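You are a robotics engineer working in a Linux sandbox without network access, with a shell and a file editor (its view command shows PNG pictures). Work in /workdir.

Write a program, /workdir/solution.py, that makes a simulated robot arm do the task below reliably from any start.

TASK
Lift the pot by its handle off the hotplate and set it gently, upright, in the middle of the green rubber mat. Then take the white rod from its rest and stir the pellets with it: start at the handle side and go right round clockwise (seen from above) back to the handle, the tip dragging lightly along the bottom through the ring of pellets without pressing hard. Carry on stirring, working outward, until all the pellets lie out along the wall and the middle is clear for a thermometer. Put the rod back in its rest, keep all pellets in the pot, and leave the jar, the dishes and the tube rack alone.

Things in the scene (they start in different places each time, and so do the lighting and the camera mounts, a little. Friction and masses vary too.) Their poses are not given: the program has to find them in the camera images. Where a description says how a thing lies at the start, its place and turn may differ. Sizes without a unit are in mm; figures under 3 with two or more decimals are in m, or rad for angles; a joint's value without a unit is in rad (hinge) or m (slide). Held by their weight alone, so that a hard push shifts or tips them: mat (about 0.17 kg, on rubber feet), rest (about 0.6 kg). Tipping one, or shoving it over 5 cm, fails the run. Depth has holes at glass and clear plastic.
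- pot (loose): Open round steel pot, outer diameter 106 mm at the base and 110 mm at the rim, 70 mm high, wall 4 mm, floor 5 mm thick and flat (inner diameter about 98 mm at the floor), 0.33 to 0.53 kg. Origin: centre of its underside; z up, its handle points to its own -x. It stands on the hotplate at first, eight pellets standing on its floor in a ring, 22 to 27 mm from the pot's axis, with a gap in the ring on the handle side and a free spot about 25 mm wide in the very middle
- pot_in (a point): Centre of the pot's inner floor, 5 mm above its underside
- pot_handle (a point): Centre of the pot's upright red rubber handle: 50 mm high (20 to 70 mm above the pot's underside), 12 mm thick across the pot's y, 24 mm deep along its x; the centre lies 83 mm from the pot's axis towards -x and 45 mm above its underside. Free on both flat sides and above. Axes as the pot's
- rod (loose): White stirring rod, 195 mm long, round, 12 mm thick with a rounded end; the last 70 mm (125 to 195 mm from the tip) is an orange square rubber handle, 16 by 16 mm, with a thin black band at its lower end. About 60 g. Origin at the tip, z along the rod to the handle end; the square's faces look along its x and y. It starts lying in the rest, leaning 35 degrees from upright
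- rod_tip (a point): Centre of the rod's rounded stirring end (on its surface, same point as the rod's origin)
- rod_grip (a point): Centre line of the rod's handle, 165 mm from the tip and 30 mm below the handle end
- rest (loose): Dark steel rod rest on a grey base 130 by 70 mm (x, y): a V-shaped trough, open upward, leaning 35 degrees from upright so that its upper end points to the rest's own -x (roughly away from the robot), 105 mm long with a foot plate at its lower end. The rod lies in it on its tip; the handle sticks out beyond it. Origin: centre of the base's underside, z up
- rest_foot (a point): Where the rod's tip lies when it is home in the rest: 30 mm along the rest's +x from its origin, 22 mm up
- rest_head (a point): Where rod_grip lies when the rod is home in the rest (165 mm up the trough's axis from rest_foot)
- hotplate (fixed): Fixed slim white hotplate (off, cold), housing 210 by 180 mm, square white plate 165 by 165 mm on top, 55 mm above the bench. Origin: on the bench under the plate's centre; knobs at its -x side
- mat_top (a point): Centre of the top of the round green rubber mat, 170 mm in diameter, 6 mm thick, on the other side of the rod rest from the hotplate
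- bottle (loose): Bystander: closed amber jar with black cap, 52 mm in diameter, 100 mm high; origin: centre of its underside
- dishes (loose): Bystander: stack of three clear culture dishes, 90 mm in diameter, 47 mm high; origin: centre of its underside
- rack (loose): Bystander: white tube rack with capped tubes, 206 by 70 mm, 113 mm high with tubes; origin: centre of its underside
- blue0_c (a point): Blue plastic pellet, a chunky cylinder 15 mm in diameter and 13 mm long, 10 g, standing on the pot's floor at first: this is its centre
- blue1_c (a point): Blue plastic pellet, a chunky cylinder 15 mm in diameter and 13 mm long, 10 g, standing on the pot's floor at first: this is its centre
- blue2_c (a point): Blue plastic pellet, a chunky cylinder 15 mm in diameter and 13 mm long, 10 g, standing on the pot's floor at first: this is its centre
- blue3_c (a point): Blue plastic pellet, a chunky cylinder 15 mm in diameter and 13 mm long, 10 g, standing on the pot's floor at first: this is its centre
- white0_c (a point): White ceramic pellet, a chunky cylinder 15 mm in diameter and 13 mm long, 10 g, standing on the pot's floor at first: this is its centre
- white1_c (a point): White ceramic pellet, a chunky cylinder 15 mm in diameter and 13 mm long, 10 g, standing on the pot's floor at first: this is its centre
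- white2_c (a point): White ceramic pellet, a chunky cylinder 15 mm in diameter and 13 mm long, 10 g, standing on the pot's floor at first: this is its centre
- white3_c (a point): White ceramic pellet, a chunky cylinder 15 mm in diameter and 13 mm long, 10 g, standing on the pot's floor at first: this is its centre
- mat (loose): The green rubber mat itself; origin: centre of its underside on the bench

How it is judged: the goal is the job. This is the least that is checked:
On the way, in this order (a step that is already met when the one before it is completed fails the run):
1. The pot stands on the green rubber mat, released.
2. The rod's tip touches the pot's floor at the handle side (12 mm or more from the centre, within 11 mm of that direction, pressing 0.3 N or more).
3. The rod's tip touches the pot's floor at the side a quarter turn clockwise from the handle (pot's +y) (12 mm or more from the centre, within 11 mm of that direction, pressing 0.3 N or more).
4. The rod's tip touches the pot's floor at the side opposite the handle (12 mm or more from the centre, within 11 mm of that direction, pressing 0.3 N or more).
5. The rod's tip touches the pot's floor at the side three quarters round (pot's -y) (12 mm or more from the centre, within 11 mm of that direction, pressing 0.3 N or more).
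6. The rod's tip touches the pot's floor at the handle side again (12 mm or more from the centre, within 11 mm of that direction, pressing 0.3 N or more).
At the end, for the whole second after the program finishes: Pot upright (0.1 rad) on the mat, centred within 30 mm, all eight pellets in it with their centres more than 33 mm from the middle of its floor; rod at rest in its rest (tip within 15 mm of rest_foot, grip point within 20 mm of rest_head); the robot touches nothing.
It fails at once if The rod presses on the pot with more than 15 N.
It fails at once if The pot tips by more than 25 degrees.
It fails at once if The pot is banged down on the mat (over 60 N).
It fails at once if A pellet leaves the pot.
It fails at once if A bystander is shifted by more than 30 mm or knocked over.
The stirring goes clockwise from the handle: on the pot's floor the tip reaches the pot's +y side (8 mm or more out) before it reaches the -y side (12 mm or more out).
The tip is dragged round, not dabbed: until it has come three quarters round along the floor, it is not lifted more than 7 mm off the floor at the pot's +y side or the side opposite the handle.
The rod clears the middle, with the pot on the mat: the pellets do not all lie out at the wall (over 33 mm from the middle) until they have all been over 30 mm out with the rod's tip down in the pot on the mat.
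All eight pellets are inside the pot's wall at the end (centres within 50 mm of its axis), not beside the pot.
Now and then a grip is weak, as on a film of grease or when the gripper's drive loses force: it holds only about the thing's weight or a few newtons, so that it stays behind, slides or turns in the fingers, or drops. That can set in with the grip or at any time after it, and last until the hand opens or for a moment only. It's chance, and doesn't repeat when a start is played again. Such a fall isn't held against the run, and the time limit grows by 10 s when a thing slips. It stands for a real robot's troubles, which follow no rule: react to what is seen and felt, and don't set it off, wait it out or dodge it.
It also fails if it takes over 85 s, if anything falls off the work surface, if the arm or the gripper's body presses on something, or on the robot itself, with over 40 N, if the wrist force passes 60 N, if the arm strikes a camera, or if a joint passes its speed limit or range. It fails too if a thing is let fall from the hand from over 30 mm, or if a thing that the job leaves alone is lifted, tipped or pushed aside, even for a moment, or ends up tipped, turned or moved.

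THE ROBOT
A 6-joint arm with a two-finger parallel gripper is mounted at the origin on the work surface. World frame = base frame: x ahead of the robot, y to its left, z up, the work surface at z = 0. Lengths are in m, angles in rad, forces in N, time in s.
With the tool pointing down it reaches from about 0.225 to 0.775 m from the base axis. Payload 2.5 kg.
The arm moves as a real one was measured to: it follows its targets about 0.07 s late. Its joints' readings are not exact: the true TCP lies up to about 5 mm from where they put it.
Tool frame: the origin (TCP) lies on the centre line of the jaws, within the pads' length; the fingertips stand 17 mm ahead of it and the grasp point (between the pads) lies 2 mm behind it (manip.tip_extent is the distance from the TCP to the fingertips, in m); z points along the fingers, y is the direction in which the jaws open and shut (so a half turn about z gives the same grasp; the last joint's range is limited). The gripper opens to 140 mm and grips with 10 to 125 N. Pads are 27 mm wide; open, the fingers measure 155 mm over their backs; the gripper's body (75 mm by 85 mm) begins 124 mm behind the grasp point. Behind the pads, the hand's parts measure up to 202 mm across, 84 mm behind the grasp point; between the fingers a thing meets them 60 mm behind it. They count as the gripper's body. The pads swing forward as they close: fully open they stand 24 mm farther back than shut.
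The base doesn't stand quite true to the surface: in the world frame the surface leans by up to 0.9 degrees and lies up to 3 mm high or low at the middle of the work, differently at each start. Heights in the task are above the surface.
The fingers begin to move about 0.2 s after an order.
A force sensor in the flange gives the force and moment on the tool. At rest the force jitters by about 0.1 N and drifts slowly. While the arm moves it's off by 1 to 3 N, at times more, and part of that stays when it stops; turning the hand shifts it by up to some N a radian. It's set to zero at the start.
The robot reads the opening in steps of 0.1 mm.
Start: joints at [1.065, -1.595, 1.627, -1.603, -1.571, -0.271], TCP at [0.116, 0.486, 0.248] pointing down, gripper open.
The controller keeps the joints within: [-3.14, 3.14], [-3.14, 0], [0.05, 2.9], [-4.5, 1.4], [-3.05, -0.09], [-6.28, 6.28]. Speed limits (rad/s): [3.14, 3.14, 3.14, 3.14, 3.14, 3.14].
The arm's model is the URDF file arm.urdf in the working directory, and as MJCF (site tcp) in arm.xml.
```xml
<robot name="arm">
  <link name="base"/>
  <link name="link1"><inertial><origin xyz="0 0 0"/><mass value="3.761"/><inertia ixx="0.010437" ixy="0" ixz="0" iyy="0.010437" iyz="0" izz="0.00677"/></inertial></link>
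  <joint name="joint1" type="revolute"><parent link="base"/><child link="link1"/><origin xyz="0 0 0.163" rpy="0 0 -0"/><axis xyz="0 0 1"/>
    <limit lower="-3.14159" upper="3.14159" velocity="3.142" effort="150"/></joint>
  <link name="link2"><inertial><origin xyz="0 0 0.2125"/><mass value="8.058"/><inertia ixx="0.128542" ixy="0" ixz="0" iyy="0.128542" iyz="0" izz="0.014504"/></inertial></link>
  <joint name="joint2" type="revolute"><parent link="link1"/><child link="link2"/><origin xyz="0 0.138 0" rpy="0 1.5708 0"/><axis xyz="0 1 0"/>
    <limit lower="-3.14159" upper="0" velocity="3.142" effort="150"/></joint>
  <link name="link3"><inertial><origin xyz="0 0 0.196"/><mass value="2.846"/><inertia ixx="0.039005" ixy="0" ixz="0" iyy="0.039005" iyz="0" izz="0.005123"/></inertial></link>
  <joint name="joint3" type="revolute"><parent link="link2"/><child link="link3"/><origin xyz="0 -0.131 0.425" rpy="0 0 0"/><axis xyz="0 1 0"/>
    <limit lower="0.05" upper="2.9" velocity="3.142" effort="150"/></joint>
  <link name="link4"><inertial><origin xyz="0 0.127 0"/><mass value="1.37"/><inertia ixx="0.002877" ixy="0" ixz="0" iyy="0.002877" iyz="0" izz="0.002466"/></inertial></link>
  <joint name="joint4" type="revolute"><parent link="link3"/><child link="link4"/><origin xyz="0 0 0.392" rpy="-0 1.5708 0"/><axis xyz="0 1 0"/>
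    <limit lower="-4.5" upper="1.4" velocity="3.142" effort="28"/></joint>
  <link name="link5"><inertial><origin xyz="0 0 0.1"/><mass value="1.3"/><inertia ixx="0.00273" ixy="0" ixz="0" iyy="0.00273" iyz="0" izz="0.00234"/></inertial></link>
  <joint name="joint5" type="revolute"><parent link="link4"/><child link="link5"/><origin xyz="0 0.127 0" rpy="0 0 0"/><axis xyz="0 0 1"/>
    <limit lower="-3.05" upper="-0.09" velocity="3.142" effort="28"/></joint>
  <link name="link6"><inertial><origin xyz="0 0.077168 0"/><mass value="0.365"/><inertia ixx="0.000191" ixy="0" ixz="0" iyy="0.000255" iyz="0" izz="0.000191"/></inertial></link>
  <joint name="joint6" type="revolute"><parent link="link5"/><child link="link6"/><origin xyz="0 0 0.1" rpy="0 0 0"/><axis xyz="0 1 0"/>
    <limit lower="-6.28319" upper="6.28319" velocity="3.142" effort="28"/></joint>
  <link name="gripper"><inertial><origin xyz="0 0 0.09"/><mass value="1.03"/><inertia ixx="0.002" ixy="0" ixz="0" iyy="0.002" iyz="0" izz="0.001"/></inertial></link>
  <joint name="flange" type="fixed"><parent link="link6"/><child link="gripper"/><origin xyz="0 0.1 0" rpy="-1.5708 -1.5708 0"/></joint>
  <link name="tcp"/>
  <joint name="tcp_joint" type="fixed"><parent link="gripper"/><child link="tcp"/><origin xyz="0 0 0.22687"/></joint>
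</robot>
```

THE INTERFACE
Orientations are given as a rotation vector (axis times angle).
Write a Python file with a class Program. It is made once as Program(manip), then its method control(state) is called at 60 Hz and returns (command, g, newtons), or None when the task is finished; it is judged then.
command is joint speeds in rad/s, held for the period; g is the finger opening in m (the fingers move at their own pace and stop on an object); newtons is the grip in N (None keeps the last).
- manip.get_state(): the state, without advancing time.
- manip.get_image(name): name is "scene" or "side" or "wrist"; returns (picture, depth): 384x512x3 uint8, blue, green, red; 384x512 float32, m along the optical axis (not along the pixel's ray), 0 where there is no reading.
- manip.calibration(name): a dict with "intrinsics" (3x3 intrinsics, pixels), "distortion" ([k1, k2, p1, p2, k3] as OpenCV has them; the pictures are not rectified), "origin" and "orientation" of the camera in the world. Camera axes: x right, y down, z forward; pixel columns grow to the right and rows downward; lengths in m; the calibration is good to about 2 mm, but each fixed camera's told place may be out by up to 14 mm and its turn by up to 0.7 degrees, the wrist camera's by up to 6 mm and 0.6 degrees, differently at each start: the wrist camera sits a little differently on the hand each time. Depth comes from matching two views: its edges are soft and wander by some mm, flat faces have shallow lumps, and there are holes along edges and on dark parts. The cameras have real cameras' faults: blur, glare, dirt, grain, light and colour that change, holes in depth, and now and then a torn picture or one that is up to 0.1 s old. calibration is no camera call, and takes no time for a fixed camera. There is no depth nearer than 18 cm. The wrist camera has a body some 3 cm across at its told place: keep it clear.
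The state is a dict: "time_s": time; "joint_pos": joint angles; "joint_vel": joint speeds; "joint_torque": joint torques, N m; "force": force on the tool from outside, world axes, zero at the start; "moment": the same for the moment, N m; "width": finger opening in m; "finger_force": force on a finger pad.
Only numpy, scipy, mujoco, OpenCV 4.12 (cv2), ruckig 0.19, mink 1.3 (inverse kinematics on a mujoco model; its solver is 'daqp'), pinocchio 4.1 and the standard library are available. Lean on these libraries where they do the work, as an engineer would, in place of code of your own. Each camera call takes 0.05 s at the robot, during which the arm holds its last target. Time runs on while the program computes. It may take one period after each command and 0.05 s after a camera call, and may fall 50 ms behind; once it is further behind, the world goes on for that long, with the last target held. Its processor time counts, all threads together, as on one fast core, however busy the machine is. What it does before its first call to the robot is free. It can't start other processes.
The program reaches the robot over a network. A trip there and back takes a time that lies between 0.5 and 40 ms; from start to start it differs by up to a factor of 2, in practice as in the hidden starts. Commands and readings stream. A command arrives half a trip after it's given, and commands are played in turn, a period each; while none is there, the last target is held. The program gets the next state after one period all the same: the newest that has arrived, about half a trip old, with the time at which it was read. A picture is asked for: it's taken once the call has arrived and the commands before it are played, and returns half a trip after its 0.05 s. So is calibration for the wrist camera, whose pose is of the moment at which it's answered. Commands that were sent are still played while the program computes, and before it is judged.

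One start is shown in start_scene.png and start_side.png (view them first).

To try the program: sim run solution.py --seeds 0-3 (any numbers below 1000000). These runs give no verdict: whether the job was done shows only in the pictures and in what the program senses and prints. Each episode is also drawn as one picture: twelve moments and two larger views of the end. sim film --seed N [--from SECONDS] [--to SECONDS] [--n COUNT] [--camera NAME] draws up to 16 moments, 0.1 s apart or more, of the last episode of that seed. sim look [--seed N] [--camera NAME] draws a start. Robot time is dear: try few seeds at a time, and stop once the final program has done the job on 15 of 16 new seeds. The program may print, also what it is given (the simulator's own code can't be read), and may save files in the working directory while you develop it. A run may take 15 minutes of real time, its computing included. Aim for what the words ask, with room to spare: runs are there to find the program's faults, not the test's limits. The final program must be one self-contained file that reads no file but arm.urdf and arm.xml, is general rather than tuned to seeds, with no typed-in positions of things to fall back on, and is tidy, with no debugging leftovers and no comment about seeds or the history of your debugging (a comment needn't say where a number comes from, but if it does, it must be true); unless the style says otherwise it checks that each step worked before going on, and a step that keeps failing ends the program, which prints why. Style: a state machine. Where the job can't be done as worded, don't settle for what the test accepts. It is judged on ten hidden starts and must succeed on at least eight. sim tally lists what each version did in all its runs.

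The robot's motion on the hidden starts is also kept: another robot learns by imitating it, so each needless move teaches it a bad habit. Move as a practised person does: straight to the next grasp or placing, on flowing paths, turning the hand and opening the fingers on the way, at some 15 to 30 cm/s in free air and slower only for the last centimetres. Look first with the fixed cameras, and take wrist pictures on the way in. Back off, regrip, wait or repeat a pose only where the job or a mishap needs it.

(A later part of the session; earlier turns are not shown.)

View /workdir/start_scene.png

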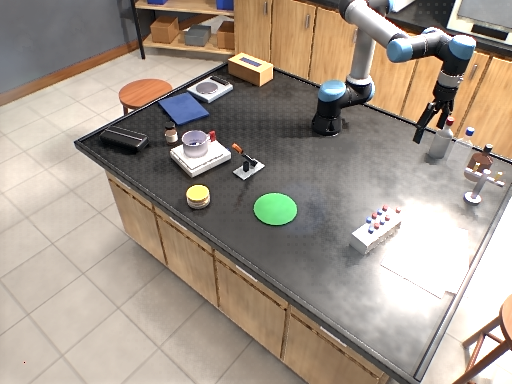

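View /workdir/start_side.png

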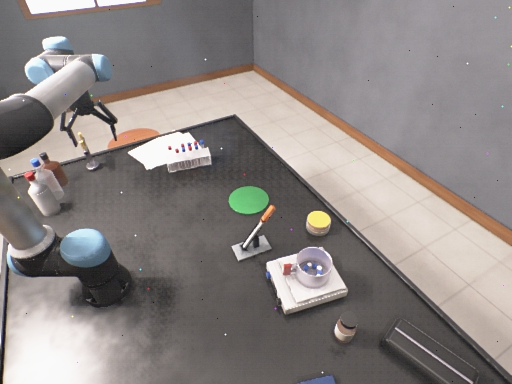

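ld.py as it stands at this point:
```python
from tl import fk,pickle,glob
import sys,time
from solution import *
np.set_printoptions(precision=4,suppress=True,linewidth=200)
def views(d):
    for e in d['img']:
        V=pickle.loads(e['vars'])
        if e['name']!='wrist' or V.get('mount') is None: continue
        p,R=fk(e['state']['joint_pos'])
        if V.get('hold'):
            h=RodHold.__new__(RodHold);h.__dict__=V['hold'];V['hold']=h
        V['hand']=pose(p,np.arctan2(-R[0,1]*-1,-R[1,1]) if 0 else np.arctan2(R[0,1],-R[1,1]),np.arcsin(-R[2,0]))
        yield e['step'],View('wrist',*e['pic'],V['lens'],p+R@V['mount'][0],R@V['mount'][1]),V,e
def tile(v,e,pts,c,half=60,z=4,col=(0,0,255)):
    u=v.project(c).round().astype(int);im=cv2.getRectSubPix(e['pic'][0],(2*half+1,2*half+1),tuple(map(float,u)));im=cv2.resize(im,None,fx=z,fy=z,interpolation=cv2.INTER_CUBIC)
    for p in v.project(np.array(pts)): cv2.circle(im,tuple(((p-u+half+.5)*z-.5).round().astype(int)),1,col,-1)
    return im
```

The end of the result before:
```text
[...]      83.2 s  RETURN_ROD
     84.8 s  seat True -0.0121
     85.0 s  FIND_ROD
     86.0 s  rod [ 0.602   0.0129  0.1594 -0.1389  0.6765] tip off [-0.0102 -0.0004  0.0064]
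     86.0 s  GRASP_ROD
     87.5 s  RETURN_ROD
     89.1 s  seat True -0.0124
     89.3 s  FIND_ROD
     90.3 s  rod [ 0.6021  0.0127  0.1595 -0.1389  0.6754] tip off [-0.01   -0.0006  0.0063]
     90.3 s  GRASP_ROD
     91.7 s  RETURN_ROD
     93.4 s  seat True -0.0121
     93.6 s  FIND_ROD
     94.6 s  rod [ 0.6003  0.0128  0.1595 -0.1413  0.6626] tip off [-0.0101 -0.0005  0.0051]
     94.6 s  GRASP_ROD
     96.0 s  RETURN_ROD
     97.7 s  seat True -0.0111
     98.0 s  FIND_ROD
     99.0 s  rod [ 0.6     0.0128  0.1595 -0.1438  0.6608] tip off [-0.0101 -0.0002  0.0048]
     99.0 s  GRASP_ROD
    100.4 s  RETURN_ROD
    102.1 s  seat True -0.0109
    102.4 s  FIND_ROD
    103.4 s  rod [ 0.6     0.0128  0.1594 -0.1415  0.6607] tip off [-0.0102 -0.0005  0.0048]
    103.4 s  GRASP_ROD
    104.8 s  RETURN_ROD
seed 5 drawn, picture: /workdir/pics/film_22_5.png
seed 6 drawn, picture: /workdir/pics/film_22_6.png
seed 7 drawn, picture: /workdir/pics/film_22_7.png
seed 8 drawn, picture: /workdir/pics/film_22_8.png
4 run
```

```bash
cd /workdir; sim film --seed 7 --from 26.4 --to 28.2 --n 12 --camera wrist; sim film --seed 7 --from 26.4 --to 28.2 --n 12 --camera side; cat > a11.py <<'E'
from ld import *
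d=pickle.load(open(sorted(glob.glob('data/r_*'))[0],'rb'));T=[]
for step,v,V,e in views(d):
    if step=='SET_POT' and not T:
        im=e['pic'][0].copy()
        for u in v.project(ring(.085,np.linspace(0,6.28,60))+V['mat']): cv2.circle(im,tuple(u.round().astype(int)),1,(0,0,255),-1)
        T.append(im);print(fit_disc(v,v.tint('green'),.085,V['mat'],(24,8,3)),V['mat'])
    if step=='FIND_ROD':
        r=locate_rod(v,V['rod'],.08);T.append(cv2.resize(tile(v,e,[rod_tip(r)],r[:3]-.03*UP,45,4),(384,384)))
    if step=='CHECK_PELLETS':
        P=locate_pellets(v,V['pot'],V['hold'].rod(V['hand']));T.append(cv2.resize(tile(v,e,np.concatenate([ring(.0075,np.linspace(0,6.28,12),.018)+V['pot']+[*p,0] for p in P]),V['pot']+.03*UP,56,4),(384,384)))
cv2.imwrite('m.png',np.hstack(T))
E
python a11.py
```

View /workdir/m.png

```text
picture: /workdir/pics/part_0_7.png
picture: /workdir/pics/part_1_7.png
(array([ 0.6626, -0.2207]), np.float64(0.6078431372549019)) [ 0.6677 -0.2224  0.009 ]
```

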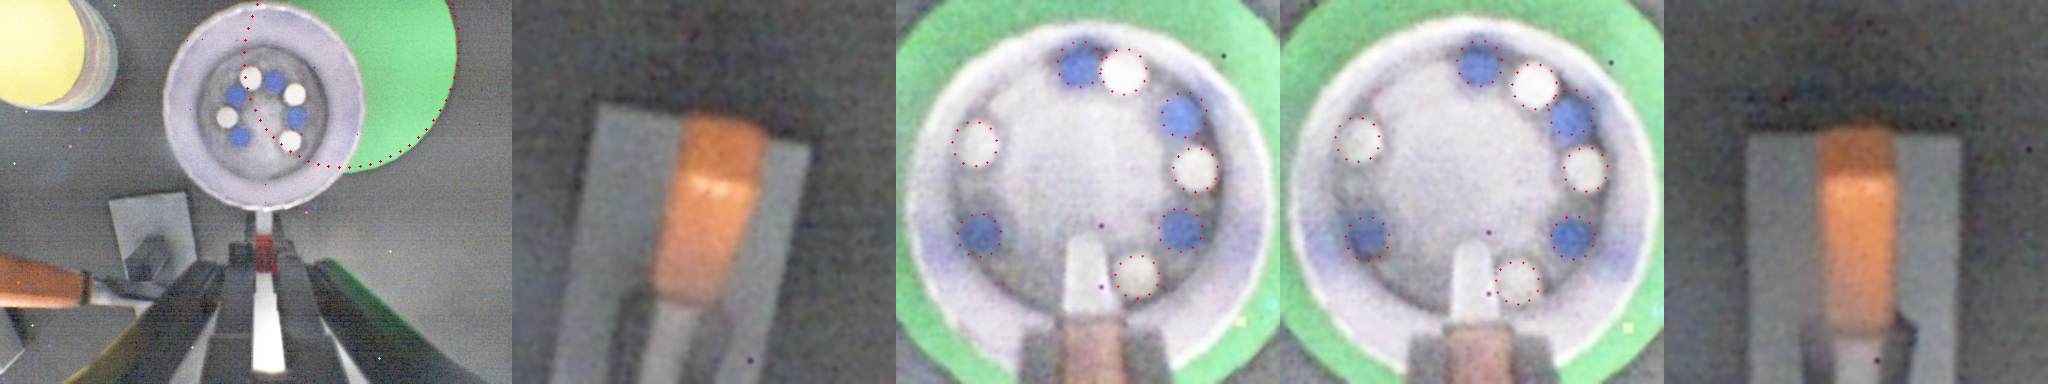

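View /workdir/pics/part_0_7.png

```bash
cd /workdir; python pl.py data/r_151577503.pkl 35.5 38
```

View /workdir/m.png

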